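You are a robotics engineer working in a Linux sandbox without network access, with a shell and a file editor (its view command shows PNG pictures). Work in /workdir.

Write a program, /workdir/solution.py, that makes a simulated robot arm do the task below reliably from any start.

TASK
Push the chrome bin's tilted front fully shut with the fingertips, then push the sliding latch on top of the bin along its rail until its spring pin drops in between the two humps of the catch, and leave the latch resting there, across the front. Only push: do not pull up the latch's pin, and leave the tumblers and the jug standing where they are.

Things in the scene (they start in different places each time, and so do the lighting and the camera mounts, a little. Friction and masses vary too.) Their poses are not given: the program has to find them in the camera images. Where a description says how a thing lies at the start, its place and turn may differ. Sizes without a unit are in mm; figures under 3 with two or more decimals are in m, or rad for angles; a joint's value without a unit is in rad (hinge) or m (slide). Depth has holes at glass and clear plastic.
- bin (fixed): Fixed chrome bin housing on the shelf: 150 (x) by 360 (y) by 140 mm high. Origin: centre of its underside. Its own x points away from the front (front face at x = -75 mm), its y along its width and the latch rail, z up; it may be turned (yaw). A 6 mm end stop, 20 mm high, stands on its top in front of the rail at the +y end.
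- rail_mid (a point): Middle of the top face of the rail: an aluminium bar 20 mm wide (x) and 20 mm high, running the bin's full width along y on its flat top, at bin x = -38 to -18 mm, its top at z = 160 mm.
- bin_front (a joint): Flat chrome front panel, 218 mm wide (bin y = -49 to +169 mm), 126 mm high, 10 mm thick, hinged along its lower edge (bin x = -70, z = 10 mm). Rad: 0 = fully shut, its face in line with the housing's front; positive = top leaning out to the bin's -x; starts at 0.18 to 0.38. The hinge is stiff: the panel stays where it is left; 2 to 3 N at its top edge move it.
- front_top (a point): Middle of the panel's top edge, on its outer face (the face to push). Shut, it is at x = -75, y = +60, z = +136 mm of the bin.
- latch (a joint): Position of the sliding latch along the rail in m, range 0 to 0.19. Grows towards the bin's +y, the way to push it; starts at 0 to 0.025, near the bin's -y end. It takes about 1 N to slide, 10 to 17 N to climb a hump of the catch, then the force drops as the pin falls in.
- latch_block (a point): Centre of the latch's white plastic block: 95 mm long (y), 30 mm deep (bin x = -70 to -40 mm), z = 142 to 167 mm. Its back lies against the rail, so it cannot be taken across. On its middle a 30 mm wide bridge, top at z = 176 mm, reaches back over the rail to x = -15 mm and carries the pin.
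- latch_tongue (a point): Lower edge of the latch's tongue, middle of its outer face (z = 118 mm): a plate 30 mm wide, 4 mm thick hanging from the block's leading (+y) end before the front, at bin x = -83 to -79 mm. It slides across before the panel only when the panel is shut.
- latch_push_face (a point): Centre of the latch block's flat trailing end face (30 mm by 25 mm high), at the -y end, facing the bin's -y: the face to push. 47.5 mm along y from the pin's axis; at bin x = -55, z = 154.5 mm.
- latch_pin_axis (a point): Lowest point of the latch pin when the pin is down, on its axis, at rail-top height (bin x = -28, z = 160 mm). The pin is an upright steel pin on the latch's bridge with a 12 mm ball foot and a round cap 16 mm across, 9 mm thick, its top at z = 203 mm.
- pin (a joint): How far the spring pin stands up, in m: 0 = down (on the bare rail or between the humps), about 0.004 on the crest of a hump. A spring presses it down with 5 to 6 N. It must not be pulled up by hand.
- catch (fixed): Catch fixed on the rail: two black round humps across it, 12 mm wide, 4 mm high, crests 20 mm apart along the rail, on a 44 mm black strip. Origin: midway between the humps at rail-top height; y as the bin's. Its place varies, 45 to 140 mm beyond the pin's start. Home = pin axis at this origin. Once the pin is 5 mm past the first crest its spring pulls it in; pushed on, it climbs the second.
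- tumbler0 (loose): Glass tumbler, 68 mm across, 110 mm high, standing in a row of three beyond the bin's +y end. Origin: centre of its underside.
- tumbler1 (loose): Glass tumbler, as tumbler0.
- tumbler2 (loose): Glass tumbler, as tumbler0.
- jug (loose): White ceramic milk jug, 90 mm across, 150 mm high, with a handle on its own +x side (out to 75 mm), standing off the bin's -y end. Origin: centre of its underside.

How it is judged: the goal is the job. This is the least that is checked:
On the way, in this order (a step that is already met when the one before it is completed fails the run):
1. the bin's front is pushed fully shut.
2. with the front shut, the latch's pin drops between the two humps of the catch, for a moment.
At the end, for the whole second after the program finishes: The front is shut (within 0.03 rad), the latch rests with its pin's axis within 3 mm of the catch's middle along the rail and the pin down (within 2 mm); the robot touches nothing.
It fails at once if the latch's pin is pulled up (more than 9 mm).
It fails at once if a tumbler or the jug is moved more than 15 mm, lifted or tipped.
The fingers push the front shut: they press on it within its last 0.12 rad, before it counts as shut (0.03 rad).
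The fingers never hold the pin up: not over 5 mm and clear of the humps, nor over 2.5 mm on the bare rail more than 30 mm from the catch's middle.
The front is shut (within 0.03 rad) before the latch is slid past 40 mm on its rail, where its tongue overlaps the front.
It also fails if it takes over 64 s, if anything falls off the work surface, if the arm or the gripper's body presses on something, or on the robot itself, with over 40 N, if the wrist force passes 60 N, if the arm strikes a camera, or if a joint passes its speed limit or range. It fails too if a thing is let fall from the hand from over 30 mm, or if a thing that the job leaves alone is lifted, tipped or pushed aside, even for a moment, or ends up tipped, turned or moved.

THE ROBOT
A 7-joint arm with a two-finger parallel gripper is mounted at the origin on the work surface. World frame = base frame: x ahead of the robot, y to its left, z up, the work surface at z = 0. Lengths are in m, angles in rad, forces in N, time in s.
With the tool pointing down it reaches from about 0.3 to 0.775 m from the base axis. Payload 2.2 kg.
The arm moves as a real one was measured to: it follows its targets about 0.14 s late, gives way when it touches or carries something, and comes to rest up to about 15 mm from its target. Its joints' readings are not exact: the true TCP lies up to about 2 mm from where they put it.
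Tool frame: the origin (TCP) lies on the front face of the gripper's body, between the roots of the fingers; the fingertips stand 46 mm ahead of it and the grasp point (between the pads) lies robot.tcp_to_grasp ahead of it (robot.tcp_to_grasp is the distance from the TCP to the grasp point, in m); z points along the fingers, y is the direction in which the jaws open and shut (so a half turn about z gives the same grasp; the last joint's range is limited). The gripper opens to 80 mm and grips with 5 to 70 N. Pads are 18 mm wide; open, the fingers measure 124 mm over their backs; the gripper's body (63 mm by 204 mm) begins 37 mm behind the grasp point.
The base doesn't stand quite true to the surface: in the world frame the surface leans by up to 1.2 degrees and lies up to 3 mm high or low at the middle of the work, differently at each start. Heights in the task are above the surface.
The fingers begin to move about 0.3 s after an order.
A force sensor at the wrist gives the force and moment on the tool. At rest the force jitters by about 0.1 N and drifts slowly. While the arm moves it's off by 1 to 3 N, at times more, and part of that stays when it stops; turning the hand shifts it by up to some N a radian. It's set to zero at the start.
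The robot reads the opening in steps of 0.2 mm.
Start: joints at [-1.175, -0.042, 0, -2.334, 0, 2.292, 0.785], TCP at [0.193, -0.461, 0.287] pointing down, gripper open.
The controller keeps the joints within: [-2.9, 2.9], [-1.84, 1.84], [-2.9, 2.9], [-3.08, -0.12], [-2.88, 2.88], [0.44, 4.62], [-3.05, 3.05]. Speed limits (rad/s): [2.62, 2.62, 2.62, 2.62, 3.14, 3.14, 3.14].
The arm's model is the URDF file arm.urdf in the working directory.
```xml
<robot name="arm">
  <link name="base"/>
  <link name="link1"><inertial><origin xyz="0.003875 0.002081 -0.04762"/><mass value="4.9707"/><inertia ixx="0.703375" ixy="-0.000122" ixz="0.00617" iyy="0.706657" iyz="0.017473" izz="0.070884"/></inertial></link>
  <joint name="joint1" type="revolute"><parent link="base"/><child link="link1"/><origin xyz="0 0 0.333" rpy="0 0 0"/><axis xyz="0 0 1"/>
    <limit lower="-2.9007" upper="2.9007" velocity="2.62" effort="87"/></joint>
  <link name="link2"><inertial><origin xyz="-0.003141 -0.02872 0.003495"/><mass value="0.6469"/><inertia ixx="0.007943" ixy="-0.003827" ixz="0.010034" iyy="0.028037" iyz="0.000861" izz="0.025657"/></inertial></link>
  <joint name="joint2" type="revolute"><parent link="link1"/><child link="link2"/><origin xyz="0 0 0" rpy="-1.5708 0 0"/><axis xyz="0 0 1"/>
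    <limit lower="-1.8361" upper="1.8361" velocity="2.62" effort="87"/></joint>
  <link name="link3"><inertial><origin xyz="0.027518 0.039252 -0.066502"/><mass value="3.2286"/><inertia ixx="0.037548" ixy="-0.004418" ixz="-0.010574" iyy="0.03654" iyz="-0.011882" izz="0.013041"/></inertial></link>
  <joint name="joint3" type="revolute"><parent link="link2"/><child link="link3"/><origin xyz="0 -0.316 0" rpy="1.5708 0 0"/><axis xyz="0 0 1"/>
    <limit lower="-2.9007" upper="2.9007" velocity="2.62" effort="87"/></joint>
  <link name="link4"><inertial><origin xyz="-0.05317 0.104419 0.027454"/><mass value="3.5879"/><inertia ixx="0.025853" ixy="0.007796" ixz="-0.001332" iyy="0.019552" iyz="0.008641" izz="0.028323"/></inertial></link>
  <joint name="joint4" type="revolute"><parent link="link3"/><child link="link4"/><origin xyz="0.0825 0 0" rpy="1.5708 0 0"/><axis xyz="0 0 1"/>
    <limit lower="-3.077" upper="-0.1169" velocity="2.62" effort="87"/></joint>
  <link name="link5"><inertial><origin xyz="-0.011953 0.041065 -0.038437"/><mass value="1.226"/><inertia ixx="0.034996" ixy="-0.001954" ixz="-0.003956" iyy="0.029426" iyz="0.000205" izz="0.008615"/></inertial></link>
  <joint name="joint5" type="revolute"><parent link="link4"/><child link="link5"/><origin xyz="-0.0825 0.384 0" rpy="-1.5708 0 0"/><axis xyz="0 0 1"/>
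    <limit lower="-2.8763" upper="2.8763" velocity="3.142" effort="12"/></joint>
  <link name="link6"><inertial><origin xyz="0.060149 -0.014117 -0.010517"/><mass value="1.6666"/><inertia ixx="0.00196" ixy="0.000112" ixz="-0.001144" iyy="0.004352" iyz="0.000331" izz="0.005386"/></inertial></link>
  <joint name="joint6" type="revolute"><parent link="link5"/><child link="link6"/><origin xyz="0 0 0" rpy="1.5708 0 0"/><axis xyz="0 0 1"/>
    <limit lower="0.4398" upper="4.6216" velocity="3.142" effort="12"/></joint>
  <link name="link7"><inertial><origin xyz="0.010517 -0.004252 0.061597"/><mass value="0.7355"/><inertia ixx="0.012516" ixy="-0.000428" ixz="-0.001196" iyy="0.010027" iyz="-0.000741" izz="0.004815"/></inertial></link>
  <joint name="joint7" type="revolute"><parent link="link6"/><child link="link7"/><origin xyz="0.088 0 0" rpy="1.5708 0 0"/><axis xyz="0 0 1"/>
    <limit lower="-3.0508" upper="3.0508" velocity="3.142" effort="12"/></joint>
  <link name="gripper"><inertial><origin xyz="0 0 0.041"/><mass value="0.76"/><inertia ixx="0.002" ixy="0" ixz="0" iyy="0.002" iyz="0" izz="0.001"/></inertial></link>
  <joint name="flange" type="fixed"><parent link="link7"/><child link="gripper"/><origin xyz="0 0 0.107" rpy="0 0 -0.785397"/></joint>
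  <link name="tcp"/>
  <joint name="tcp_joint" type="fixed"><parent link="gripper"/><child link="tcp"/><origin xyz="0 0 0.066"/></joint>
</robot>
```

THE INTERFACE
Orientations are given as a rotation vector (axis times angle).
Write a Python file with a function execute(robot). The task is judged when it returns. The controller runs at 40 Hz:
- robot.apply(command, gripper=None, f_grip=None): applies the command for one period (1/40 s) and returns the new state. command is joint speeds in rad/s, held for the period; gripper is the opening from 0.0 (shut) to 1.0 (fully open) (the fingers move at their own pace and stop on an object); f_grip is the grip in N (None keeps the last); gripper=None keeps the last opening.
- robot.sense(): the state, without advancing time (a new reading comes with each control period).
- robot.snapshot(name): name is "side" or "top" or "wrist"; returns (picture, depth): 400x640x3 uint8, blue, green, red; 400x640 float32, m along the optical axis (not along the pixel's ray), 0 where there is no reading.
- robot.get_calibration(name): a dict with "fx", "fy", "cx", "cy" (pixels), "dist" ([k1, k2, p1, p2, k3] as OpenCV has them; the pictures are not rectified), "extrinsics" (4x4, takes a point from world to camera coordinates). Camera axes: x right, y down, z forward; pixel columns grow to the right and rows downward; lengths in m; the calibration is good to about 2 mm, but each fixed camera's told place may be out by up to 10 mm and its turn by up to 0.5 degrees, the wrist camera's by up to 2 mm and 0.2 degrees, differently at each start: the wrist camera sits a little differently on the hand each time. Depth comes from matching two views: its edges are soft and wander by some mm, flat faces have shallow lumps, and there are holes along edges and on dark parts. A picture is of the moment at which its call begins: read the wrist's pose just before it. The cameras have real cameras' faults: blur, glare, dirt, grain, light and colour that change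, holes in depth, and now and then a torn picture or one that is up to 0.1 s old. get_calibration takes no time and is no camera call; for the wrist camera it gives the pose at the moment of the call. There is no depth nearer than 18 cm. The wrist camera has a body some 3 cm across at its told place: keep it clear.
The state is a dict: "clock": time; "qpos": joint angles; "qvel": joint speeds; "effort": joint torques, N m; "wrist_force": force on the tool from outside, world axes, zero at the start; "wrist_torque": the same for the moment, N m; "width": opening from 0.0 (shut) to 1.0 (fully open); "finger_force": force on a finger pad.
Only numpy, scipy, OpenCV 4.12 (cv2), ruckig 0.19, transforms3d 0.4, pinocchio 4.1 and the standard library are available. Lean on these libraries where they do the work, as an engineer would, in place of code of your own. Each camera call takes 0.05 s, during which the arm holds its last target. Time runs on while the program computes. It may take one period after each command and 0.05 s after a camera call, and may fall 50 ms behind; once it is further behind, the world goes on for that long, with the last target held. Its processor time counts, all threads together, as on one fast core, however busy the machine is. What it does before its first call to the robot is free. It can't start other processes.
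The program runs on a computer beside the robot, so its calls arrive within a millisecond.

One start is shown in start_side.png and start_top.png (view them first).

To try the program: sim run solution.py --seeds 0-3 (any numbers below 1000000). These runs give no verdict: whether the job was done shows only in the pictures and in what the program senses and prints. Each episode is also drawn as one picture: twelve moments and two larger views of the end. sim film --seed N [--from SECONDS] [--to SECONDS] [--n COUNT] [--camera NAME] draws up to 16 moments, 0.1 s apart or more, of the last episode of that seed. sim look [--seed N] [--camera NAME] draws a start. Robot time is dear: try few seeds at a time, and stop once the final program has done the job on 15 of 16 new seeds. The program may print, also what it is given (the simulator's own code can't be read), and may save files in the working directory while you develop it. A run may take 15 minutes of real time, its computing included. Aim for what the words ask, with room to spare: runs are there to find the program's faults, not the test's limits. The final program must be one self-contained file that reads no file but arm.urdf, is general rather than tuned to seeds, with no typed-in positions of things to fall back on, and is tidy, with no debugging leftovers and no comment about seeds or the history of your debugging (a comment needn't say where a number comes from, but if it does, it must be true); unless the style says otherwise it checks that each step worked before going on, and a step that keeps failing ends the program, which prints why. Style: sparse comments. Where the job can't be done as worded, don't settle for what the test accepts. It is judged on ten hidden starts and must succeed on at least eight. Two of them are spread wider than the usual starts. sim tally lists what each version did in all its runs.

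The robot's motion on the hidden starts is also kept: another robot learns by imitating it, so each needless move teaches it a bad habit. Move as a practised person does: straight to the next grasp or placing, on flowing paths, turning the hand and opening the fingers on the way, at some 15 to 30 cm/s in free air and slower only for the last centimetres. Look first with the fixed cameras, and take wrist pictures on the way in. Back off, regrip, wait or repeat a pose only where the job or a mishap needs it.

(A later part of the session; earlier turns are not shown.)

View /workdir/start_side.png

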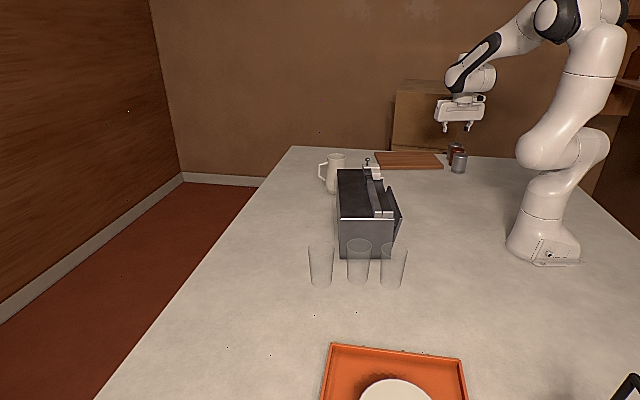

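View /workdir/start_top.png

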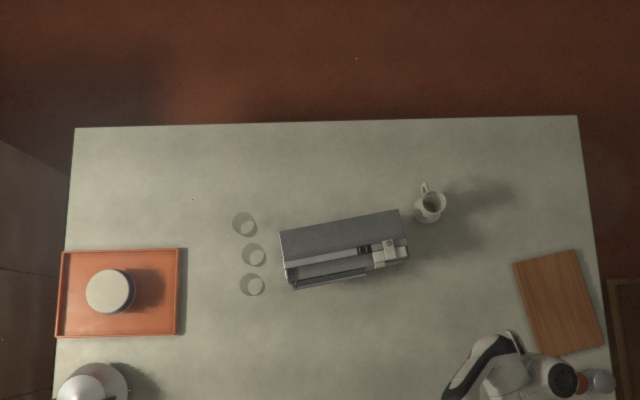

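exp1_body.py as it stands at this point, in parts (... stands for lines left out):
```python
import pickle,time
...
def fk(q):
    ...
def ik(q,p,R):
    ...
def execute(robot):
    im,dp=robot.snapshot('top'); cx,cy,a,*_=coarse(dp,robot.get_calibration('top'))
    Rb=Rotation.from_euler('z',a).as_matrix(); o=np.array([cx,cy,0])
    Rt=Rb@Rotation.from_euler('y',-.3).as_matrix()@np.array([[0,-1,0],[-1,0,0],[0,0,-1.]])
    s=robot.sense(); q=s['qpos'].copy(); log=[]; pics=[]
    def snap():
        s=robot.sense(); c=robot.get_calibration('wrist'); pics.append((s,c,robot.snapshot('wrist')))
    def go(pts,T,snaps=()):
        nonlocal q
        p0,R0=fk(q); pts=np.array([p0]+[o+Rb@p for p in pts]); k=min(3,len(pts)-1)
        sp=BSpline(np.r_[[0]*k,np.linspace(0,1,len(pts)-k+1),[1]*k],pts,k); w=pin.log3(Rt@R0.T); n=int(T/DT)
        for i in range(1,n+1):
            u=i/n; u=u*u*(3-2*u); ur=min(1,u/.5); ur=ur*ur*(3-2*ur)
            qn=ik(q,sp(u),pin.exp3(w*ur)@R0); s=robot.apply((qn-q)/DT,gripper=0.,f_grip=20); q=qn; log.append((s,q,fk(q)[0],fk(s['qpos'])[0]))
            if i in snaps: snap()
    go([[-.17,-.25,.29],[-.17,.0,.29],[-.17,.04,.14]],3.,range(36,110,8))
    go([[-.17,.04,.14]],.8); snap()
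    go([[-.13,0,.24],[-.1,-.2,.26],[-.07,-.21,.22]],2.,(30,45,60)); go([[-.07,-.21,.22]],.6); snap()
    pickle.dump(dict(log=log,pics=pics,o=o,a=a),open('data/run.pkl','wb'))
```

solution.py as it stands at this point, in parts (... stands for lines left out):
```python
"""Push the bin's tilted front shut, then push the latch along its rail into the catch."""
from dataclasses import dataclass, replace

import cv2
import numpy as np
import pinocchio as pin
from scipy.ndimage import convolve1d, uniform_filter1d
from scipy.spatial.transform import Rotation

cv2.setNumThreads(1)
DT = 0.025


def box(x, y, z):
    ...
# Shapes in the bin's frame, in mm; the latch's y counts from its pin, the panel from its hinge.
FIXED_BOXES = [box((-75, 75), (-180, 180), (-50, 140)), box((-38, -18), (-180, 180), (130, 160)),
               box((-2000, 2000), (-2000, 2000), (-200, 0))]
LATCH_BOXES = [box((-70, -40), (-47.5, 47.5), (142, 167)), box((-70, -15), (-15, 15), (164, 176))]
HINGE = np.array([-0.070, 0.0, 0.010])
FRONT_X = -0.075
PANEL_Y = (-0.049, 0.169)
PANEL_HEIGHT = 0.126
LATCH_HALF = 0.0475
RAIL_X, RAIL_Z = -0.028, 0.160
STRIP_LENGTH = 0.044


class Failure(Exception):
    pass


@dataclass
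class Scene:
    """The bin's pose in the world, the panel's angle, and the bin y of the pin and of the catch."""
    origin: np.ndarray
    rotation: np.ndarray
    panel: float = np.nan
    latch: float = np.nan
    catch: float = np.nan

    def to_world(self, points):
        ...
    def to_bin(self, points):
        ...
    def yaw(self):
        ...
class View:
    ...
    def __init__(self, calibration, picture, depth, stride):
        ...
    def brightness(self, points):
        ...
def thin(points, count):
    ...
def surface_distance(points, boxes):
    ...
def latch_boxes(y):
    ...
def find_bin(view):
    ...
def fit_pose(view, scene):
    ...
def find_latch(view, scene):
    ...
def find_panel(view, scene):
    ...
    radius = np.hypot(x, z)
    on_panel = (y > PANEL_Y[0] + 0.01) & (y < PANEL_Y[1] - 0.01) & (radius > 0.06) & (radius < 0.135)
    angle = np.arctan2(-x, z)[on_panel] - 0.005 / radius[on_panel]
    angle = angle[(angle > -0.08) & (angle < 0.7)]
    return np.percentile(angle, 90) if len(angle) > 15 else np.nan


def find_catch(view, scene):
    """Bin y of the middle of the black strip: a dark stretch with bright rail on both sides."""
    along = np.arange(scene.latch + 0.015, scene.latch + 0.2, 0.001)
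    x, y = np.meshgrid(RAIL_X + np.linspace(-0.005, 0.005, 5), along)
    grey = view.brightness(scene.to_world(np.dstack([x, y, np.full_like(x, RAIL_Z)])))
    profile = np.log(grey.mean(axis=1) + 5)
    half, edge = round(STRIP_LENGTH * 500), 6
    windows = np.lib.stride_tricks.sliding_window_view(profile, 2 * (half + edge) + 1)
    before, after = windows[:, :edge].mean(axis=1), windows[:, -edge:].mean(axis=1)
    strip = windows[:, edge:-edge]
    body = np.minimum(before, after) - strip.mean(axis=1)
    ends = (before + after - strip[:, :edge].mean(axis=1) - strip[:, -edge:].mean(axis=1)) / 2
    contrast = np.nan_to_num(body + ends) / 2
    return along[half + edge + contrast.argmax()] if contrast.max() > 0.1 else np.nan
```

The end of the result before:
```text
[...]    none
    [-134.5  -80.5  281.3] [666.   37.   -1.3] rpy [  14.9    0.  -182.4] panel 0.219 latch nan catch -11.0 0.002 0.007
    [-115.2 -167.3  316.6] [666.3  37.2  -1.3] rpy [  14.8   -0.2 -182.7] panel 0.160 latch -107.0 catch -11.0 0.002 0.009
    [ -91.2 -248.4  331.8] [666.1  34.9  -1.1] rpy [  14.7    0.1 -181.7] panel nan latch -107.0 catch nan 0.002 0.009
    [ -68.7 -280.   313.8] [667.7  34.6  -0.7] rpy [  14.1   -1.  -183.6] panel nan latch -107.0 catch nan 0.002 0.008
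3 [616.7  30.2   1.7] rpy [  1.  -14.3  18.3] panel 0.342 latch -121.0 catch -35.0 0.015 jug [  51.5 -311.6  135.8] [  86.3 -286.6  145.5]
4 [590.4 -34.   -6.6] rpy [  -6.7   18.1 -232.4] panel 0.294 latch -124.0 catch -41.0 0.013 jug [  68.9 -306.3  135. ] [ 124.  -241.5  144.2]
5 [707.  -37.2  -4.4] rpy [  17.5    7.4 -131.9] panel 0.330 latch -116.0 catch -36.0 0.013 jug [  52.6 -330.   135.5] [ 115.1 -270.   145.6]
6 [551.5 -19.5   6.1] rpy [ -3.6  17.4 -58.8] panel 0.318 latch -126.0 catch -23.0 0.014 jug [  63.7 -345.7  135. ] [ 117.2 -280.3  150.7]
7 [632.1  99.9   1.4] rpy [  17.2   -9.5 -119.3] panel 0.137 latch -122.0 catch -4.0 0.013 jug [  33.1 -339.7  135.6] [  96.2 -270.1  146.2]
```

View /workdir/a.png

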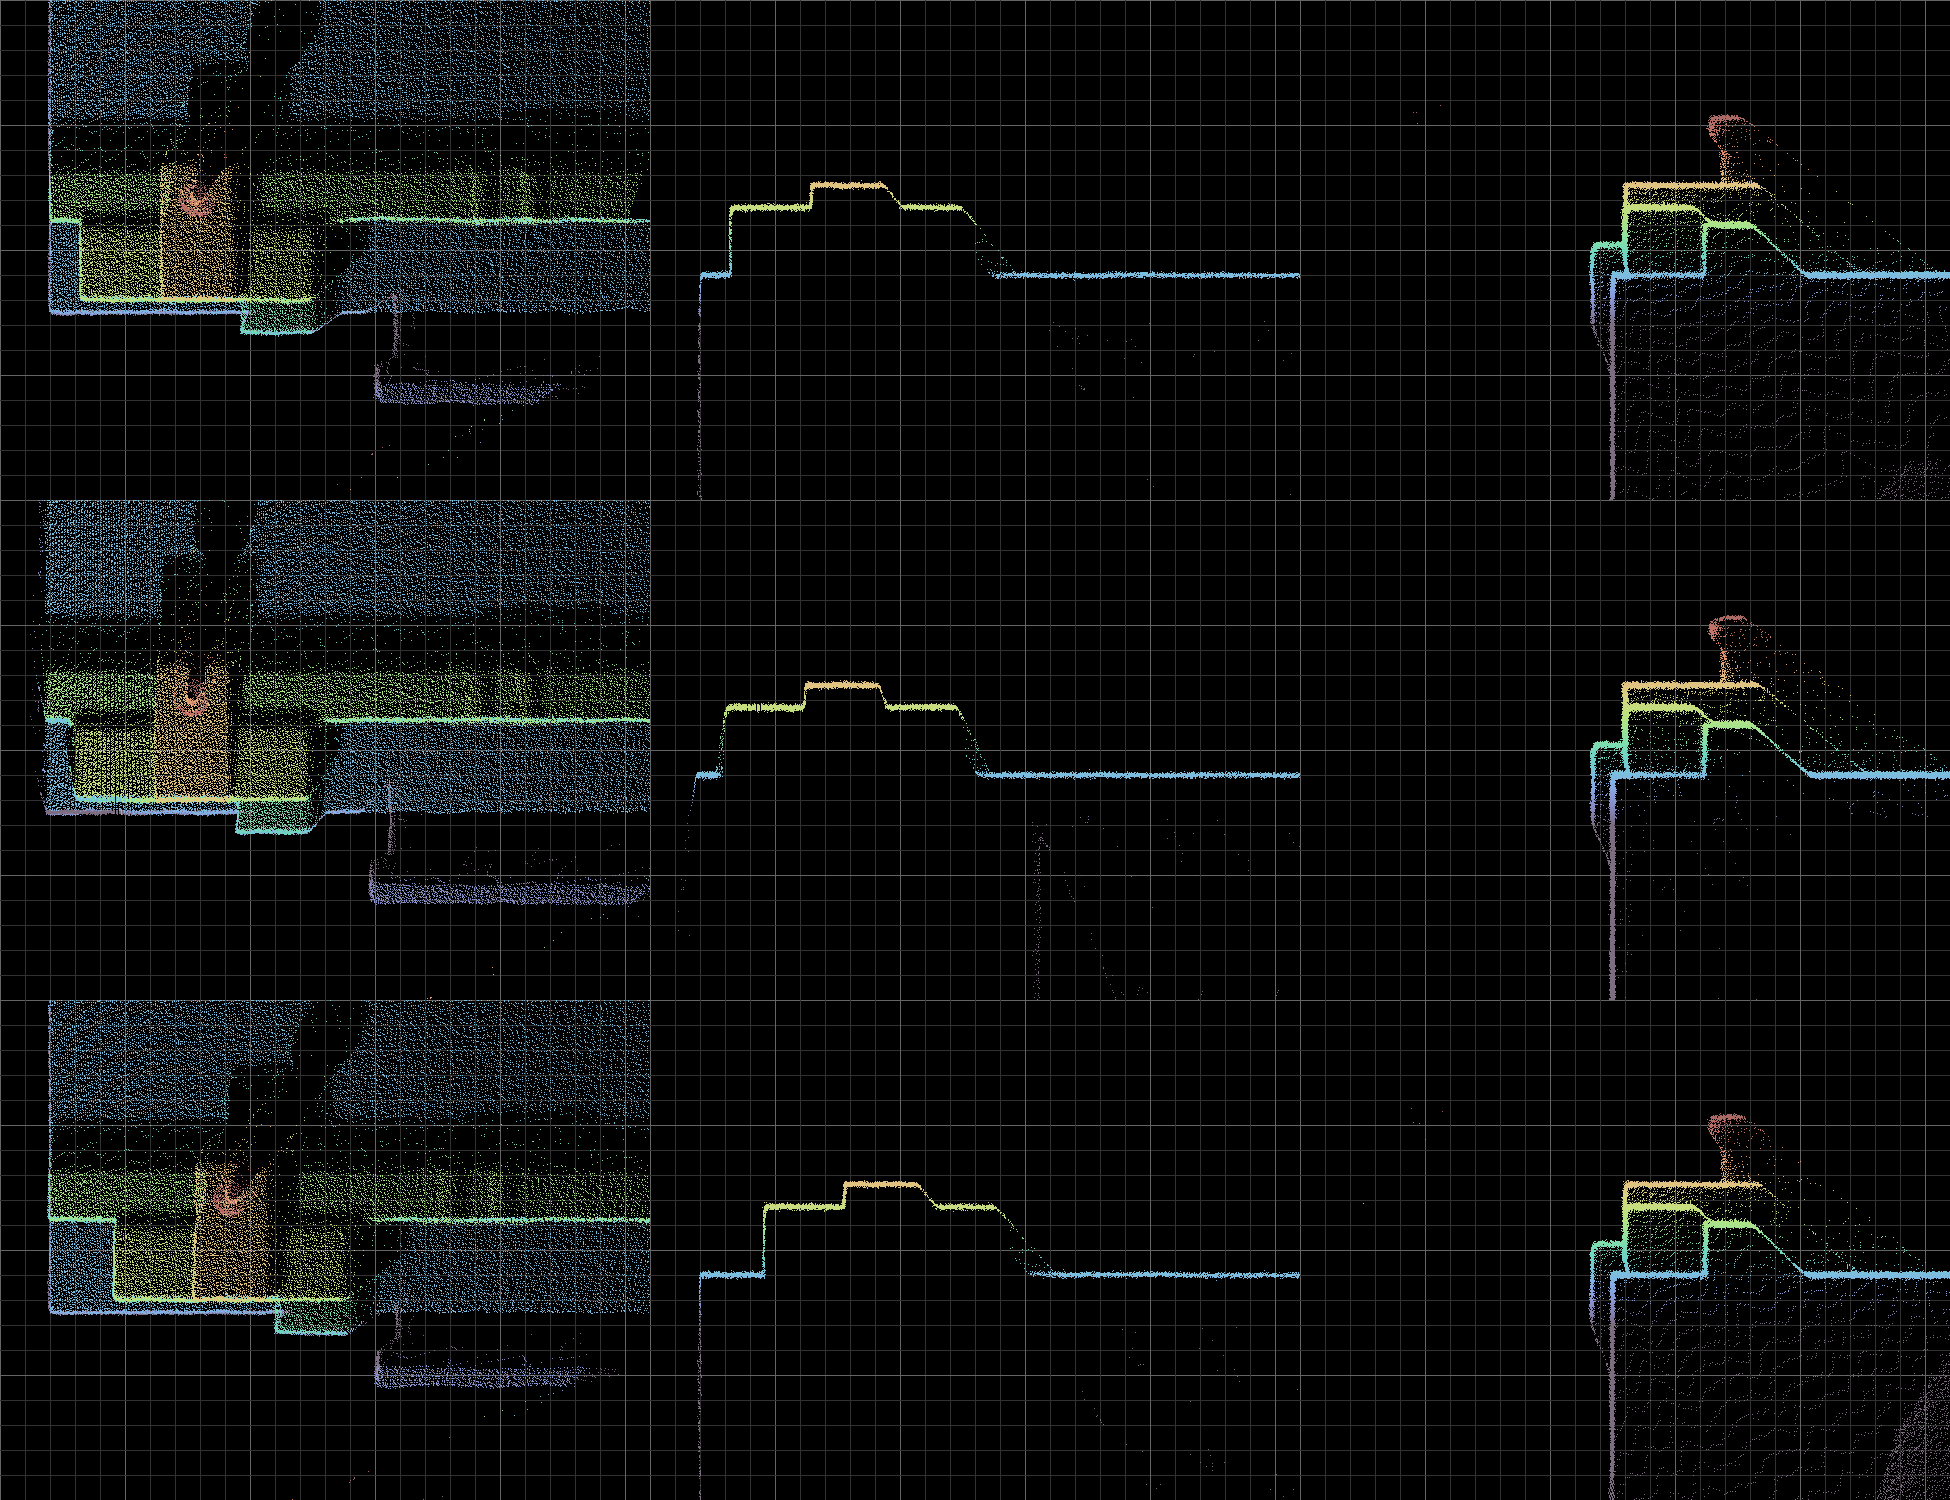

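```bash
cd /workdir; python3 - <<'E'
s=open('solution.py').read()
s=s[:s.index('def find_catch')]
s=s.replace('from dataclasses import dataclass, replace','from collections import deque\nfrom dataclasses import dataclass, replace').replace('from scipy.ndimage import convolve1d, uniform_filter1d\n','')
s=s.replace('''STRIP_LENGTH = 0.044
''','''STRIP_LENGTH = 0.044
HUMP_TO_HOME = 0.019  # pin travel from touching a hump to the middle of the catch

TIP_OFFSET = 0.046
TIP_HALF = np.array([0.009, 0.014])  # shut fingertips along the tool's x and y
FRONT_PUSH_Y, FRONT_PUSH_Z, FRONT_TILT = 0.030, 0.114, 0.32
LATCH_PUSH_X, LATCH_PUSH_Z, LATCH_TILT = -0.061, 0.153, 0.10
FREE_SPEED, NEAR_SPEED, PUSH_SPEED, TOUCH_SPEED = 0.28, 0.16, 0.09, 0.025
SHUT_FORCE, HUMP_FORCE, FORCE_LIMIT = 9.0, 5.0, 32.0
ATTEMPTS = 3
''')
s=s.replace("PANEL_HEIGHT = 0.126\n","")
s+='''def strip_contrast(view, scene, along):
    """For each bin y in a 1 mm series: how much darker a strip centred there is than the rail beside it."""
    x, y = np.meshgrid(RAIL_X + np.linspace(-0.005, 0.005, 5), along)
    grey = view.brightness(scene.to_world(np.dstack([x, y, np.full_like(x, RAIL_Z)])))
    half, edge = round(STRIP_LENGTH * 500), 6
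    profile = np.pad(np.log(grey.mean(axis=1) + 5), half + edge, constant_values=np.nan)
    windows = np.lib.stride_tricks.sliding_window_view(profile, 2 * (half + edge) + 1)
    before, after = windows[:, :edge].mean(axis=1), windows[:, -edge:].mean(axis=1)
    strip = windows[:, edge:-edge]
    body = np.minimum(before, after) - strip.mean(axis=1)
    ends = (before + after - strip[:, :edge].mean(axis=1) - strip[:, -edge:].mean(axis=1)) / 2
    return np.clip(np.nan_to_num(body + ends) / 2, 0, None)


class Survey:
    """The scene as seen from above, refined with each wrist picture."""

    def __init__(self, robot):
        self.robot = robot
        self.fits, self.views = [], []
        for _ in range(ATTEMPTS):
            self.top_view = self.look("top", 2)
            self.rough = find_bin(self.top_view)
            if self.rough is not None:
                self.rough.latch = find_latch(self.top_view, self.rough)
                if np.isfinite(self.rough.latch):
                    self.scene = self.rough
                    return
        raise Failure("the top camera does not show the bin and its latch")

    def look(self, camera, stride):
        calibration = self.robot.get_calibration(camera)
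        return View(calibration, *self.robot.snapshot(camera), stride)

    def agreeing_fits(self):
        """The largest group of fits that agree; a late picture taken on the move stands alone."""
        groups = [[b for b in self.fits if np.linalg.norm(a.origin - b.origin) < 0.003] for a in self.fits]
        return max(groups, key=len, default=[])

    def refine_pose(self):
        view = self.look("wrist", 4)
        self.views.append(view)
        fit = fit_pose(view, self.scene)
        if fit is None:
            return
        fit.latch = find_latch(view, fit)
        if not abs(fit.latch - self.rough.latch) < 0.02:
            return
        fit.panel = find_panel(view, fit)
        self.fits.append(fit)
        fits = self.agreeing_fits()
        self.scene = Scene(np.mean([f.origin for f in fits], axis=0),
                           Rotation.from_matrix([f.rotation for f in fits]).mean().as_matrix(),
                           np.fmax.reduce([f.panel for f in fits]), np.median([f.latch for f in fits]))

    def survey_rail(self):
        view = self.look("wrist", 4)
        scene = self.scene
        scene.panel = np.fmax(scene.panel, find_panel(view, scene))
        ahead = np.arange(0.005, 0.2, 0.001)
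        votes = sum(strip_contrast(v, scene, scene.latch + ahead) for v in self.views[-2:] + [view])
        votes += strip_contrast(self.top_view, self.rough, self.rough.latch + ahead)
        if votes.max() > 0.3:
            scene.catch = scene.latch + ahead[votes.argmax()]

    def measure_latch(self):
        for _ in range(ATTEMPTS):
            latch = find_latch(self.look("wrist", 3), self.scene)
            if np.isfinite(latch):
                self.scene.latch = latch
                return
        raise Failure("the wrist camera does not show the latch")


class Arm:
    """Moves the fingertips through waypoints (x, y, z, tilt, heading) without stopping at them.

    Joints 3 and 5 stay at zero: tilt swings the fingers outwards in the arm's upright plane, and
    heading is the direction of the gripper body's long side. A lead point runs straight between
    waypoints; its windowed mean is the smooth reference that the soft arm is servoed to.
    """
    WINDOW = np.hanning(22)[1:-1] / np.hanning(22).sum()
    LAG, GAIN, DAMPING, INTEGRAL = 0.14, 2.0, 0.06, 3.0
    WRIST_ZERO, WRIST_MAX = 0.75 * np.pi, 2.9
    PLANAR = [0, 1, 3, 5]
    TILT_ROW = np.array([0, -1, 1, 1])

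    def __init__(self, robot, model):
        self.robot, self.model, self.data = robot, model, model.createData()
        self.frame = model.getFrameId("tcp")
        self.state = robot.sense()
        self.time = self.state["clock"]
        q = self.state["qpos"]
        self.target, self.q_ref = q.copy(), q.copy()
        self.tip, self.rotation = self.forward(q)
        self.reference = np.r_[self.tip, self.TILT_ROW @ q[self.PLANAR], self.WRIST_ZERO + q[0] - q[6]]
        self.trail = deque(maxlen=len(self.WINDOW))
        self.halt()
        self.trim = np.zeros(3)
        self.pushing = np.zeros(3)
        self.forces = deque([self.state["wrist_force"]], maxlen=8)
        self.tare()

    def forward(self, q):
        pin.framesForwardKinematics(self.model, self.data, q)
        pose = self.data.oMf[self.frame]
        return pose.translation + TIP_OFFSET * pose.rotation[:, 2], pose.rotation.copy()

    def inverse(self, pose):
        q = self.q_ref.copy()
        q[[2, 4]] = 0
        for _ in range(3):
            tip, rotation = self.forward(q)
            jacobian = pin.computeFrameJacobian(self.model, self.data, q, self.frame, pin.LOCAL_WORLD_ALIGNED)
            linear = jacobian[:3] - pin.skew(TIP_OFFSET * rotation[:, 2]) @ jacobian[3:]
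            error = np.r_[pose[:3] - tip, pose[3] - self.TILT_ROW @ q[self.PLANAR]]
            q[self.PLANAR] += np.linalg.solve(np.vstack([linear[:, self.PLANAR], self.TILT_ROW]), error)
        q[6] = min(self.WRIST_ZERO + q[0] - pose[4], self.WRIST_MAX)
        outside = (q < self.model.lowerPositionLimit + 0.03) | (q > self.model.upperPositionLimit - 0.03)
        if outside.any() or np.abs(error).max() > 0.001:
            raise Failure("the bin is out of the arm's reach")
        return q

    def step(self, lead):
        self.trail.append(lead)
        self.reference = self.WINDOW @ np.array(self.trail)
        q_now, self.q_ref = self.q_ref, self.inverse(self.reference + np.r_[self.trim, 0, 0])
        speed = (self.q_ref - q_now) / DT
        self.time += DT
        state = self.robot.sense()
        if state["clock"] > self.time - DT / 2:  # this period has gone by in a camera call
            return
        target = (self.q_ref + self.LAG * speed + self.GAIN * (q_now - state["qpos"])
                  + self.DAMPING * (speed - state["qvel"]))
        target = np.clip(target, self.model.lowerPositionLimit + 0.02, self.model.upperPositionLimit - 0.02)
        command = np.clip((target - self.target) / DT, speed - 0.7, speed + 0.7)
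        command = np.clip(command, -0.8 * self.model.velocityLimit, 0.8 * self.model.velocityLimit)
        self.target += command * DT
        self.state = self.robot.apply(command, gripper=0.0, f_grip=30.0)
        self.forces.append(self.state["wrist_force"])
        self.tip, self.rotation = self.forward(self.state["qpos"])
        error = self.reference[:3] - self.tip
        error -= self.pushing * (self.pushing @ error)
        self.trim = np.clip(self.trim + self.INTEGRAL * DT * error, -0.008, 0.008)
        if np.linalg.norm(self.forces[-1] - self.bias) > FORCE_LIMIT + 10:
            raise Failure("the hand ran into something")

    def glide(self, goal, speed):
        """Yield after each period until the lead point is at the goal; the hand is then still under way."""
        start = self.trail[-1]
        change = goal - start
        periods = int(np.ceil(max(np.linalg.norm(change[:3]) / speed, np.abs(change[3:]).max() / 1.2) / DT))
        for share in np.linspace(0, 1, periods + 1)[1:]:
            self.step(start + share * change)
            yield

    def move(self, goal, speed):
        for _ in self.glide(goal, speed):
            pass

    def arrive(self):
        """Yield after each period until the reference has caught up with the lead point."""
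        for _ in self.WINDOW:
            self.step(self.trail[-1])
            yield

    def settle(self):
        for _ in self.arrive():
            pass

    def halt(self):
        self.trail.extend([self.reference] * len(self.WINDOW))

    def tare(self):
        self.bias = np.median(self.forces, axis=0)

    def resistance(self):
        return -self.pushing @ (self.forces[-1] - self.bias)

    def tip_extent(self, direction):
        return np.abs(direction @ self.rotation[:, :2]) @ TIP_HALF


def front_pose(scene, x, y, z):
    """Hand tilted so that its body clears the rail, and turned roughly square to the front."""
    contact = scene.to_world(np.array([FRONT_X, FRONT_PUSH_Y, 0]))
    bearing = np.arctan2(contact[1], contact[0])
    heading = np.clip(scene.yaw, bearing - 0.25, bearing + 0.25)
    return np.r_[scene.to_world(np.array([x, y, z])), FRONT_TILT, heading]


def latch_pose(scene, x, y, z):
    """Hand nearly upright, with the thin side of its body towards the pin."""
    return np.r_[scene.to_world(np.array([x, y, z])), LATCH_TILT, scene.yaw]


def fly_in(arm, survey):
    """Pass along the front of the bin, taking wrist pictures of its end, the latch and the rail."""
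    def camera_y():
        extrinsics = arm.robot.get_calibration("wrist")["extrinsics"]
        return survey.scene.to_bin(np.linalg.inv(extrinsics)[:3, 3])[1]

    stations = [-0.36, -0.295, -0.23]
    for waypoint in ((-0.205, -0.22, 0.26), (-0.175, -0.03, 0.255)):
        for _ in arm.glide(front_pose(survey.scene, *waypoint), FREE_SPEED):
            if stations and camera_y() > stations[0]:
                stations.pop(0)
                survey.refine_pose()
    if len(survey.agreeing_fits()) < 2:
        arm.move(front_pose(survey.scene, -0.18, -0.17, 0.26), FREE_SPEED)
        arm.settle()
        for _ in range(ATTEMPTS):
            survey.refine_pose()
        if len(survey.agreeing_fits()) < 2:
            raise Failure("the wrist pictures do not agree on the bin's pose")
        arm.move(front_pose(survey.scene, -0.175, -0.03, 0.255), FREE_SPEED)
    survey.survey_rail()


def push_front(arm, scene):
    """Push until the panel meets its stop. True if the stop is felt in line with the housing."""
    inward = scene.rotation[:, 0]
    lever = FRONT_PUSH_Z + 0.02 - HINGE[2]
    angle = scene.panel if np.isfinite(scene.panel) else 0.45
    shut = FRONT_X - arm.tip_extent(inward)
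    clear = shut - lever * np.sin(angle) - 0.022
    arm.move(front_pose(scene, clear - 0.005, FRONT_PUSH_Y - 0.01, FRONT_PUSH_Z + 0.03), FREE_SPEED)
    arm.move(front_pose(scene, clear, FRONT_PUSH_Y, FRONT_PUSH_Z), NEAR_SPEED)
    arm.tare()
    arm.pushing = inward
    arm.move(front_pose(scene, shut - 0.006, FRONT_PUSH_Y, FRONT_PUSH_Z), PUSH_SPEED)
    gap = np.inf
    for _ in arm.glide(front_pose(scene, shut + 0.025, FRONT_PUSH_Y, FRONT_PUSH_Z), TOUCH_SPEED):
        if arm.resistance() > SHUT_FORCE:
            gap = FRONT_X - scene.to_bin(arm.tip)[0] - arm.tip_extent(inward)
            break
    print(f"front: stop felt {gap * 1000:.1f} mm from the housing's face")
    arm.halt()
    arm.move(front_pose(scene, shut - 0.025, FRONT_PUSH_Y - 0.005, FRONT_PUSH_Z + 0.005), NEAR_SPEED)
    arm.pushing = np.zeros(3)
    return abs(gap) < 0.005


def push_latch(arm, scene):
    """Push the latch over one hump and stop short of the other. True if it went in without jamming."""
    sign = -1 if scene.latch > scene.catch else 1
    along = sign * scene.rotation[:, 1]
    offset = LATCH_HALF + TIP_HALF[0]

    def pose(pin_travel, x=LATCH_PUSH_X, z=LATCH_PUSH_Z):
        return latch_pose(scene, x, sign * (pin_travel - offset), z)

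    def travel():
        return sign * scene.to_bin(arm.tip)[1] + arm.tip_extent(along) + LATCH_HALF

    start, home = sign * scene.latch, sign * scene.catch
    arm.move(pose(start + 0.01, -0.122, 0.19), FREE_SPEED)
    arm.move(pose(start - 0.028, -0.085, 0.185), NEAR_SPEED)
    arm.move(pose(start - 0.024, z=LATCH_PUSH_Z + 0.004), PUSH_SPEED)
    arm.move(pose(start - 0.010), PUSH_SPEED / 2)
    arm.tare()
    arm.pushing = along

    def feel_for_hump():
        yield from arm.glide(pose(max(home - HUMP_TO_HOME - 0.005, start - 0.010)), PUSH_SPEED)
        yield from arm.glide(pose(home + 0.02), TOUCH_SPEED)

    if start < home - HUMP_TO_HOME + 0.004:
        for _ in feel_for_hump():
            if arm.resistance() > HUMP_FORCE and travel() > start - 0.005:
                break
        else:
            arm.halt()
            raise Failure("no hump was felt where the catch was seen")
        print(f"latch: hump felt {(home - travel()) * 1000:.1f} mm before the catch's middle")
        home = travel() + HUMP_TO_HOME

    def climb():
        yield from arm.glide(pose(home + TIP_HALF[0] - arm.tip_extent(along)), TOUCH_SPEED)
        yield from arm.arrive()

    for _ in climb():
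        if arm.resistance() > FORCE_LIMIT or travel() > home - 0.002:
            break
    went_in = travel() > home - 0.007
    if went_in:
        scene.catch = sign * home
    arm.halt()
    arm.move(pose(travel() - 0.016), PUSH_SPEED)
    arm.pushing = np.zeros(3)
    arm.move(pose(travel() - 0.025, -0.125, 0.26), FREE_SPEED)
    arm.settle()
    return went_in


def latch_bin(robot, model):
    survey = Survey(robot)
    arm = Arm(robot, model)
    fly_in(arm, survey)
    scene = survey.scene
    if not np.isfinite(scene.catch):
        raise Failure("the catch is not to be seen on the rail")
    if not any(push_front(arm, scene) for _ in range(ATTEMPTS)):
        raise Failure("the front does not shut")
    for _ in range(ATTEMPTS):
        went_in = push_latch(arm, scene)
        survey.measure_latch()
        miss = scene.latch - scene.catch
        print(f"latch: seen {miss * 1000:.1f} mm from the catch's middle")
        if abs(miss) < 0.005:
            return
    raise Failure("the latch does not settle in the catch")


def execute(robot):
    model = pin.buildModelFromUrdf("arm.urdf")
    try:
        latch_bin(robot, model)
    except Failure as failure:
        print(f"Stopped: {failure}")
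    else:
        print("Done: the front is shut and latched")
'''
open('solution.py','w').write(s)
E
cat > hook.py <<'E'

import pickle as _p, time as _t, os as _os
_log=[]; _sv=[]; _pics=[]
_step=Arm.step
def _s(self,lead):
    _step(self,lead); _log.append(dict(t=self.time,s=self.state,ref=self.reference,tip=self.tip,R=self.rotation,bias=self.bias,push=self.pushing,trim=self.trim,target=self.target.copy(),qref=self.q_ref))
Arm.step=_s
_init=Survey.__init__
def _i(self,r): _sv.append(self); _init(self,r)
Survey.__init__=_i
_vi=View.__init__
def _v(self,*a): _pics.append(a); _vi(self,*a)
View.__init__=_v
_ex=execute
def execute(robot):
    try: _ex(robot)
    finally:
        sv=_sv[0]
        _p.dump(dict(log=_log,scene=vars(sv.scene),rough=vars(sv.rough),fits=[vars(f) for f in sv.fits],pics=_pics),open('data/run.pkl','wb'))
E
cat > go.sh <<'E'
cat ${SRC:-solution.py} hook.py > dbg.py
for s in "$@"; do sim run dbg.py --seeds $s-$s | grep -v '^1 run'; mv data/run.pkl data/r$s.pkl; done
E
cat > an.py <<'E'
from solution import *
import pickle,sys
np.set_printoptions(precision=1,suppress=True,linewidth=200,formatter={'float':lambda x:'%6.1f'%x})
d=pickle.load(open(f'data/r{sys.argv[1]}.pkl','rb'));sc=Scene(**d['scene'])
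for f in [d['rough']]+d['fits']+[d['scene']]:
    f=Scene(**f);print(f.origin*1e3,'yaw %.3f panel %.3f latch %.1f catch %.1f'%(f.yaw,f.panel,f.latch*1e3,f.catch*1e3))
a,b,k=[float(x) for x in sys.argv[2:5]]
L=d['log']
for i in range(1,len(L),int(k)):
    l=L[i]
    if a<=l['t']<=b: print('%.3f'%l['t'],sc.to_bin(l['tip'])*1e3,(l['tip']-l['ref'][:3])@sc.rotation*1e3,'F',(l['s']['wrist_force']-l['bias'])@sc.rotation,'trim',l['trim']@sc.rotation*1e3,'v %.0f'%(np.linalg.norm(l['tip']-L[i-1]['tip'])*4e4),int(l['push'].any()))
E
sh go.sh 0; python3 an.py 0 0 20 3
```

```text
seed 0: ran (10.82 s)
  peaks (forces smoothed over 0.04 s; joint_speed as a share of its limit): {'wrist_N': 17.48, 'joint_speed': 0.5}
  printed:
    front: stop felt -0.0 mm from the housing's face
    latch: hump felt 16.9 mm before the catch's middle
    latch: seen -0.1 mm from the catch's middle
    Done: the front is shut and latched
seed 0 drawn, picture: /workdir/pics/film_12_0.png
[ 656.8   27.0    2.6] yaw -0.231 panel nan latch -126.0 catch nan
[ 649.6   21.1    2.9] yaw -0.213 panel nan latch -120.0 catch nan
[ 649.5   21.4    3.2] yaw -0.212 panel 0.299 latch -120.0 catch nan
[ 649.7   21.4    3.3] yaw -0.213 panel 0.298 latch -120.0 catch nan
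[ 649.6   21.3    3.2] yaw -0.212 panel 0.300 latch 6.0 catch 6.1
0.100 [-345.1 -565.8  242.9] [  -0.0   -0.1   -0.0] F [   0.0   -0.1    0.0] trim [   0.0    0.0    0.0] v 0 0
0.175 [-345.1 -565.7  242.9] [  -0.5   -1.3   -0.1] F [  -0.3    0.1    0.3] trim [   0.1    0.2    0.0] v 2 0
0.250 [-344.2 -564.2  242.1] [  -1.5   -4.4   -1.1] F [  -0.8   -1.0    0.2] trim [   0.3    0.9    0.2] v 43 0
0.325 [-339.2 -558.2  240.3] [  -0.4   -8.0   -3.3] F [  -1.2   -2.4    0.9] trim [   0.6    2.4    0.7] v 147 0
0.400 [-330.1 -542.5  238.6] [   2.6   -7.2   -5.8] F [  -1.8   -3.1    1.0] trim [   0.2    4.2    1.8] v 291 0
0.475 [-320.3 -518.4  239.2] [   5.2   -1.2   -6.1] F [   2.6   -0.7   -2.2] trim [  -0.8    5.0    3.3] v 362 0
0.550 [-312.6 -494.0  245.4] [   5.0    3.8   -0.8] F [   1.4    2.1   -2.9] trim [  -2.0    4.5    3.9] v 339 0
0.625 [-308.7 -473.9  252.6] [   1.0    4.5    5.4] F [  -1.3    1.6   -0.4] trim [  -2.6    3.4    3.1] v 262 0
0.700 [-304.3 -457.2  255.6] [  -2.3    1.8    7.4] F [  -1.7   -1.1    2.2] trim [  -2.3    2.8    1.5] v 236 0
0.775 [-297.0 -438.1  251.2] [  -2.9    1.5    2.1] F [  -2.5   -0.5    1.7] trim [  -1.6    2.5    0.5] v 303 0
0.850 [-285.8 -417.8  245.8] [   0.4    2.3   -4.2] F [   2.2   -1.6   -1.6] trim [  -1.4    2.1    1.1] v 314 0
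0.925 [-275.3 -399.0  245.9] [   3.1    1.7   -5.1] F [   2.2   -0.6   -3.6] trim [  -1.9    1.6    2.2] v 273 0
1.000 [-267.8 -381.9  250.8] [   2.8   -0.6   -1.1] F [   2.6   -0.4   -1.4] trim [  -2.6    1.6    2.8] v 257 0
1.075 [-262.4 -362.9  255.3] [   0.3   -1.0    2.4] F [   1.1    0.9    1.2] trim [  -2.9    1.8    2.5] v 281 0
1.150 [-256.8 -341.0  256.3] [  -1.9    1.5    2.5] F [   2.3    0.3    0.2] trim [  -2.6    1.7    1.9] v 310 0
1.225 [-249.4 -319.5  255.6] [  -2.3    3.5    0.9] F [   2.0    1.3   -0.5] trim [  -2.1    1.0    1.6] v 294 0
1.300 [-240.6 -301.3  255.7] [  -1.4    2.3   -0.1] F [   0.4   -0.8   -1.3] trim [  -1.7    0.4    1.5] v 260 0
1.375 [-231.8 -284.4  257.1] [  -0.4   -0.2    0.4] F [   1.9    1.1   -1.5] trim [  -1.5    0.2    1.5] v 258 0
1.450 [-223.8 -266.1  258.2] [  -0.3   -1.4    0.6] F [   3.6   -1.2    0.3] trim [  -1.5    0.3    1.4] v 796 0
1.525 [-216.8 -247.9  259.1] [  -0.9   -2.6    0.6] F [   1.2   -1.3    0.7] trim [  -1.3    0.9    1.3] v 279 0
1.600 [-209.6 -224.7  260.3] [  -0.9    0.9    1.1] F [   2.9    1.1    1.3] trim [  -1.1    1.0    1.1] v 337 0
1.675 [-204.7 -201.8  261.4] [  -1.8    3.9    1.9] F [   3.5    0.5    0.7] trim [  -1.0    0.7    1.0] v 941 0
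1.750 [-201.2 -183.8  261.9] [  -2.9    1.5    2.5] F [   2.7    0.5    1.1] trim [  -0.4    0.1    0.4] v 233 0
1.825 [-198.7 -165.8  259.9] [  -3.9   -1.1    1.1] F [   2.4   -1.3    1.0] trim [   0.4    0.2    0.1] v 257 0
1.900 [-196.8 -151.9  258.3] [  -5.1   -7.9    0.0] F [   3.2   -1.7    0.6] trim [   1.0    0.4    0.0] v 0 0
1.975 [-191.3 -122.8  257.2] [  -2.6    0.4   -0.4] F [   3.2   -2.2    0.8] trim [   1.4    0.3    0.1] v 279 0
2.050 [-187.3 -102.5  257.3] [  -1.7    0.0    0.3] F [   5.2   -0.0    1.6] trim [   1.9    0.3    0.1] v 279 0
2.125 [-186.1  -95.5  257.3] [  -3.5  -13.7    1.0] F [   3.2   -1.0    0.8] trim [   2.0    0.3    0.1] v 0 0
2.200 [-181.5  -62.9  256.0] [  -2.0   -1.1    1.5] F [   1.1   -2.7    1.8] trim [   2.4    0.4   -0.2] v 248 0
2.275 [-178.4  -43.2  253.7] [  -2.0    0.7    4.0] F [   4.2    1.0    3.5] trim [   2.8    0.4   -0.9] v 274 0
2.350 [-175.0  -25.9  245.9] [  -2.1    3.6    5.8] F [   2.8    1.7    3.0] trim [   3.3   -0.2   -2.1] v 250 0
2.425 [-171.2  -16.2  229.9] [  -1.9    2.0    4.1] F [   2.8    1.1    1.7] trim [   3.8   -0.8   -3.2] v 271 0
2.500 [-167.0  -11.7  208.1] [  -1.3   -2.6   -0.5] F [   1.8   -1.6    0.7] trim [   4.1   -0.6   -3.4] v 314 0
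2.575 [-162.4   -5.3  186.2] [  -0.4   -4.6   -4.0] F [   1.9   -2.5    0.9] trim [   4.3    0.4   -2.8] v 307 0
2.650 [-157.6    5.7  167.8] [   0.8   -1.6   -4.4] F [   3.8   -0.7    0.9] trim [   4.2    1.0   -1.7] v 284 0
2.725 [-153.7   16.6  152.7] [   1.4    2.2   -3.1] F [   4.1    2.2   -1.1] trim [   3.9    0.7   -0.9] v 236 0
2.800 [-151.2   22.3  139.1] [   1.2    2.1   -2.5] F [   0.7    1.0   -0.6] trim [   3.8    0.2   -0.3] v 184 1
2.875 [-149.1   23.6  127.5] [   0.9   -0.8   -2.8] F [  -0.3   -1.3    0.4] trim [   3.8    0.1    0.3] v 146 1
2.950 [-146.3   25.2  119.4] [   0.7   -2.1   -2.7] F [  -0.3   -0.7    0.9] trim [   3.8    0.6    0.9] v 104 1
3.025 [-142.3   28.4  115.3] [   0.6   -0.6   -1.7] F [  -1.0   -1.4    1.7] trim [   3.8    0.8    1.4] v 84 1
3.100 [-136.5   31.1  114.9] [   1.0    1.3    0.2] F [  -0.4    1.5    1.5] trim [   3.8    0.7    1.5] v 89 1
3.175 [-129.9   31.2  115.6] [   1.3    1.2    1.5] F [  -0.9   -0.5    0.7] trim [   3.8    0.3    1.2] v 85 1
3.250 [-123.7   30.2  115.9] [   0.9    0.2    1.9] F [  -4.7    0.1    3.6] trim [   3.8    0.2    0.8] v 85 1
3.325 [-118.1   30.2  116.3] [  -0.0    0.2    2.3] F [  -3.6   -1.8    4.3] trim [   3.8    0.2    0.3] v 75 1
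3.400 [-112.3   30.2  116.6] [  -0.8    0.2    2.6] F [  -5.1   -1.2    4.9] trim [   3.8    0.1   -0.3] v 80 1
3.475 [-106.0   30.2  115.8] [  -0.8    0.2    1.8] F [  -4.6   -0.1    3.6] trim [   3.8    0.1   -0.8] v 87 1
3.550 [ -99.5   30.2  114.6] [   0.3    0.2    0.6] F [  -3.2   -1.2    3.0] trim [   3.8    0.1   -1.0] v 86 1
3.625 [ -94.0   30.2  113.6] [   1.5    0.2   -0.4] F [  -3.7   -1.0    2.4] trim [   3.8    0.0   -1.0] v 67 1
3.700 [ -90.4   30.2  113.3] [   2.2    0.2   -0.7] F [  -2.9   -0.9    3.7] trim [   3.8   -0.0   -0.8] v 40 1
3.775 [ -89.1   30.2  113.4] [   1.2    0.2   -0.6] F [  -7.1   -0.7    6.1] trim [   3.8   -0.1   -0.7] v 4 1
3.850 [ -89.0   30.2  113.4] [  -0.5    0.2   -0.6] F [  -9.2   -1.2    6.7] trim [   3.8   -0.1   -0.5] v 1 1
3.925 [ -89.0   30.2  113.4] [  -0.4    0.2   -0.6] F [  -9.6   -1.4    7.2] trim [   3.8   -0.2   -0.4] v 0 1
4.000 [ -89.0   30.2  113.4] [   0.8    0.5   -0.9] F [  -9.8   -1.2    7.1] trim [   3.8   -0.3   -0.2] v 0 1
4.075 [ -89.3   30.1  113.4] [   4.0    1.1   -1.6] F [  -4.4    0.1    5.2] trim [   3.3   -0.5    0.0] v 7 0
4.150 [ -90.7   29.4  113.4] [   8.4    2.8   -3.1] F [   0.9   -0.4    0.8] trim [   1.7   -0.9    0.6] v 33 0
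4.225 [ -96.9   25.8  114.0] [   9.0    5.0   -5.5] F [   1.6   -0.1    1.3] trim [  -0.4   -1.9    1.7] v 137 0
4.300 [-108.3   15.4  116.6] [   3.0    5.2   -7.4] F [  -1.0    1.0    0.3] trim [  -1.6   -3.1    3.2] v 242 0
4.375 [-117.2   -3.0  124.9] [  -2.7    1.9   -5.0] F [  -4.6    2.7    0.2] trim [  -1.4   -3.8    4.6] v 325 0
4.450 [-121.2  -26.9  136.4] [  -5.3   -3.9   -0.4] F [  -1.6    0.6   -1.6] trim [  -0.3   -3.4    5.1] v 363 0
4.525 [-117.6  -48.3  149.8] [  -0.7   -6.3    5.9] F [   0.7    0.1    1.6] trim [   0.3   -2.1    4.2] v 322 0
4.600 [-116.0  -64.9  157.0] [   1.6   -3.7    6.0] F [   1.6   -0.1    2.7] trim [   0.0   -1.0    2.7] v 212 0
4.675 [-118.3  -79.8  157.8] [   0.1    0.5   -0.3] F [   0.0   -1.6    0.1] trim [  -0.1   -0.8    2.3] v 207 0
4.750 [-120.1  -98.1  160.2] [  -0.9    1.4   -5.0] F [  -1.5   -1.4   -0.1] trim [   0.0   -1.1    3.1] v 271 0
4.825 [-119.6 -120.0  169.1] [   0.4   -1.4   -3.1] F [   0.5   -0.7   -2.3] trim [   0.1   -1.0    4.1] v 335 0
4.900 [-119.0 -141.0  181.7] [   1.2   -4.0    2.9] F [   2.0   -3.2    2.5] trim [  -0.2   -0.3    3.9] v 311 0
4.975 [-119.9 -157.2  190.6] [  -1.0   -3.6    6.6] F [   0.2   -2.9    2.2] trim [  -0.2    0.6    2.6] v 211 0
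5.050 [-119.3 -168.5  193.3] [  -3.9   -1.3    6.3] F [  -0.9   -1.8    0.8] trim [   0.5    1.1    1.1] v 137 0
5.125 [-115.0 -177.5  192.3] [  -5.5    0.5    4.5] F [  -3.7   -1.5   -0.5] trim [   1.7    1.1   -0.1] v 143 0
5.200 [-105.5 -185.8  189.7] [  -3.3    0.9    2.4] F [  -0.0   -2.6   -0.5] trim [   2.6    0.9   -0.8] v 186 0
5.275 [ -94.3 -193.6  185.6] [   0.4    0.4   -0.2] F [   0.8   -2.4   -0.0] trim [   2.8    0.7   -0.9] v 185 0
5.350 [ -85.4 -199.9  181.2] [   2.6   -0.6   -2.3] F [   1.1   -1.3    0.9] trim [   2.4    0.8   -0.5] v 140 0
5.425 [ -79.9 -203.4  177.8] [   2.3   -1.2   -2.3] F [   0.1   -1.7   -0.6] trim [   1.8    1.1    0.0] v 75 0
5.500 [ -77.1 -203.4  175.5] [   0.2   -0.5   -0.3] F [  -0.5   -1.7    0.4] trim [   1.6    1.2    0.3] v 43 0
5.575 [ -75.0 -202.1  172.8] [  -1.9    0.4    1.8] F [  -1.1   -0.7    1.3] trim [   1.8    1.2   -0.0] v 56 0
5.650 [ -71.0 -201.0  168.5] [  -2.1    0.8    2.3] F [  -1.2   -0.7    1.6] trim [   2.3    1.1   -0.5] v 92 0
5.725 [ -66.3 -200.2  162.0] [  -1.0    0.4    0.0] F [   1.0   -1.5    1.3] trim [   2.7    0.9   -0.7] v 112 0
5.800 [ -62.0 -199.4  155.6] [   0.8   -0.6   -3.0] F [   1.0   -1.1   -0.3] trim [   2.6    1.0   -0.3] v 93 0
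5.875 [ -59.3 -197.5  152.3] [   2.2   -1.1   -4.1] F [   1.0   -1.8   -0.3] trim [   2.2    1.2    0.6] v 49 0
5.950 [ -58.6 -193.9  152.5] [   2.4   -0.5   -2.5] F [   0.0    0.8    0.7] trim [   1.7    1.2    1.3] v 57 1
6.025 [ -58.1 -189.6  153.5] [   2.9    0.3   -0.7] F [  -1.1    1.4    1.3] trim [   1.1    1.2    1.6] v 58 1
6.100 [ -58.0 -185.5  153.4] [   3.0    0.0   -0.1] F [  -0.4    1.4    1.0] trim [   0.4    1.2    1.7] v 55 1
6.175 [ -59.0 -180.9  152.3] [   2.0   -0.7   -0.9] F [  -1.6   -0.1    1.5] trim [  -0.1    1.2    1.8] v 69 1
6.250 [ -59.5 -174.9  151.6] [   1.5   -0.8   -1.5] F [  -1.6   -1.0    0.7] trim [  -0.5    1.2    2.1] v 85 1
6.325 [ -59.6 -168.2  151.9] [   1.4   -0.8   -1.1] F [  -1.4   -1.8    0.3] trim [  -0.8    1.2    2.4] v 92 1
6.400 [ -59.8 -161.0  152.2] [   1.2   -0.3   -0.8] F [  -0.7   -0.6   -1.5] trim [  -1.1    1.2    2.6] v 97 1
6.475 [ -60.0 -153.9  152.6] [   1.0    0.0   -0.4] F [  -1.0   -0.5   -0.3] trim [  -1.4    1.2    2.7] v 93 1
6.550 [ -60.2 -147.2  152.8] [   0.8   -0.0   -0.2] F [  -1.3   -1.8   -0.8] trim [  -1.6    1.2    2.7] v 88 1
6.625 [ -60.3 -140.7  152.9] [   0.7   -0.3   -0.1] F [  -0.5   -0.7    0.1] trim [  -1.7    1.2    2.8] v 87 1
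6.700 [ -60.5 -134.1  153.0] [   0.5   -0.4   -0.0] F [   1.8   -0.5    0.7] trim [  -1.8    1.2    2.8] v 89 1
6.775 [ -60.8 -127.3  153.0] [   0.2   -0.3    0.0] F [  -0.0   -1.1   -0.2] trim [  -1.9    1.2    2.8] v 91 1
6.850 [ -61.1 -120.4  153.1] [  -0.1   -0.2    0.1] F [   1.4   -0.5    1.3] trim [  -1.9    1.2    2.8] v 91 1
6.925 [ -61.5 -113.7  153.1] [  -0.5   -0.2    0.1] F [  -0.9   -0.4    1.5] trim [  -1.8    1.2    2.7] v 90 1
7.000 [ -62.0 -107.1  153.1] [  -1.0   -0.3    0.1] F [   0.2   -0.4    0.9] trim [  -1.6    1.2    2.7] v 88 1
7.075 [ -62.4 -100.5  153.3] [  -1.4   -0.4    0.3] F [  -0.1   -0.6    0.4] trim [  -1.4    1.2    2.7] v 88 1
7.150 [ -62.6  -93.8  153.6] [  -1.6   -0.5    0.6] F [   0.1    0.5    0.7] trim [  -1.0    1.2    2.6] v 89 1
7.225 [ -62.9  -87.2  154.0] [  -1.9   -0.2    1.0] F [  -0.4    0.0   -0.8] trim [  -0.6    1.2    2.4] v 88 1
7.300 [ -63.0  -81.0  154.5] [  -2.0    0.3    1.5] F [  -0.9   -0.2   -0.9] trim [  -0.2    1.2    2.1] v 78 1
7.375 [ -62.9  -76.2  154.5] [  -1.9    0.9    1.5] F [  -1.1    0.6    0.4] trim [   0.3    1.2    1.7] v 56 1
7.450 [ -62.5  -73.2  154.4] [  -1.5    0.8    1.4] F [  -2.2    0.9    0.7] trim [   0.7    1.2    1.4] v 32 1
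7.525 [ -61.9  -71.9  154.1] [  -0.9    0.0    1.1] F [  -1.6    0.5    0.9] trim [   0.9    1.2    1.1] v 16 1
7.600 [ -61.4  -71.0  153.8] [  -0.4   -1.0    0.8] F [  -1.6   -0.1    0.8] trim [   1.0    1.2    0.9] v 15 1
7.675 [ -61.3  -69.7  153.7] [  -0.3   -1.6    0.7] F [  -2.6   -4.6    2.3] trim [   1.1    1.2    0.8] v 15 1
7.750 [ -61.4  -69.6  153.7] [  -0.4   -3.3    0.7] F [  -2.1   -4.6    1.3] trim [   1.2    1.2    0.6] v 3 1
7.825 [ -61.4  -69.3  153.7] [  -0.4   -4.9    0.7] F [  -2.1   -7.1    1.8] trim [   1.3    1.2    0.4] v 3 1
7.900 [ -61.4  -69.1  153.7] [  -0.4   -6.5    0.7] F [  -2.8   -9.2    2.6] trim [   1.4    1.2    0.3] v 3 1
7.975 [ -61.4  -68.4  153.7] [  -0.4   -7.7    0.7] F [  -3.5  -11.0    2.9] trim [   1.5    1.2    0.1] v 5 1
8.050 [ -61.4  -68.0  153.7] [  -0.4   -9.2    0.7] F [  -3.5  -12.9    3.0] trim [   1.6    1.2   -0.0] v 3 1
8.125 [ -61.5  -67.8  153.7] [  -0.5  -10.8    0.7] F [  -4.1  -15.4    3.9] trim [   1.7    1.2   -0.2] v 3 1
8.200 [ -61.4  -67.2  153.8] [  -0.4  -12.1    0.8] F [  -4.9  -10.2    2.9] trim [   1.8    1.2   -0.4] v 17 1
8.275 [ -61.4  -61.2  153.7] [  -0.4   -7.8    0.7] F [  -2.0   -4.1    2.5] trim [   1.9    1.2   -0.5] v 110 1
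8.350 [ -61.4  -51.2  153.5] [  -0.4    0.8    0.5] F [  -2.5   -1.1    3.5] trim [   2.0    1.2   -0.7] v 131 1
8.425 [ -61.0  -49.7  153.2] [  -0.0    2.3    0.2] F [  -1.7   -0.0    1.9] trim [   2.0    1.2   -0.7] v 23 1
8.500 [ -60.9  -51.7  152.4] [   0.1    1.1   -0.6] F [  -0.8    0.7    0.5] trim [   2.0    1.2   -0.7] v 26 1
8.575 [ -60.9  -52.9  151.8] [   0.2    1.9   -1.3] F [  -0.9    0.9   -0.3] trim [   1.9    1.0   -0.4] v 15 0
8.650 [ -60.5  -55.1  151.8] [   1.3    3.3   -2.4] F [  -1.1    0.3   -0.4] trim [   1.8    0.3    0.0] v 42 0
8.725 [ -59.4  -60.4  152.5] [   4.8    2.3   -5.9] F [   0.7    1.8    0.6] trim [   1.0   -0.3    1.0] v 87 0
8.800 [ -62.3  -67.5  155.5] [   7.3   -1.0  -11.9] F [   1.8    0.7   -1.2] trim [  -0.5   -0.4    3.2] v 131 0
8.875 [ -72.9  -72.2  162.5] [   4.9   -2.8  -18.5] F [  -0.6   -1.0   -4.2] trim [  -1.9    0.2    6.9] v 211 0
8.950 [ -85.0  -72.3  180.5] [   2.7   -1.0  -17.1] F [  -4.3   -2.1   -5.7] trim [  -2.6    0.6    8.0] v 344 0
9.025 [ -92.8  -71.1  214.0] [   5.5    1.8   -1.3] F [   0.8    1.1    3.4] trim [  -3.6    0.3    8.0] v 504 0
9.100 [-105.8  -72.7  247.9] [   2.5    1.8   15.9] F [  -1.8   -0.5    4.1] trim [  -4.5   -0.1    5.6] v 457 0
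9.175 [-120.0  -74.8  270.5] [  -3.5    1.0   24.8] F [  -2.8    0.1    2.6] trim [  -4.1   -0.4    0.5] v 300 0
9.250 [-126.8  -75.8  283.6] [  -5.1    0.8   29.0] F [  -3.0    0.4    2.7] trim [  -3.0   -0.6   -5.7] v 153 0
9.325 [-127.1  -76.1  288.7] [  -2.8    1.0   29.9] F [  -1.6    1.0    4.0] trim [  -2.2   -0.7   -8.0] v 24 0
9.400 [-127.4  -76.6  282.5] [  -2.4    0.5   22.6] F [  -2.7    0.2    5.6] trim [  -1.7   -0.8   -8.0] v 135 0
9.475 [-129.3  -77.3  265.7] [  -4.3   -0.2    5.7] F [  -1.1   -0.3    4.1] trim [  -0.9   -0.8   -8.0] v 267 0
```

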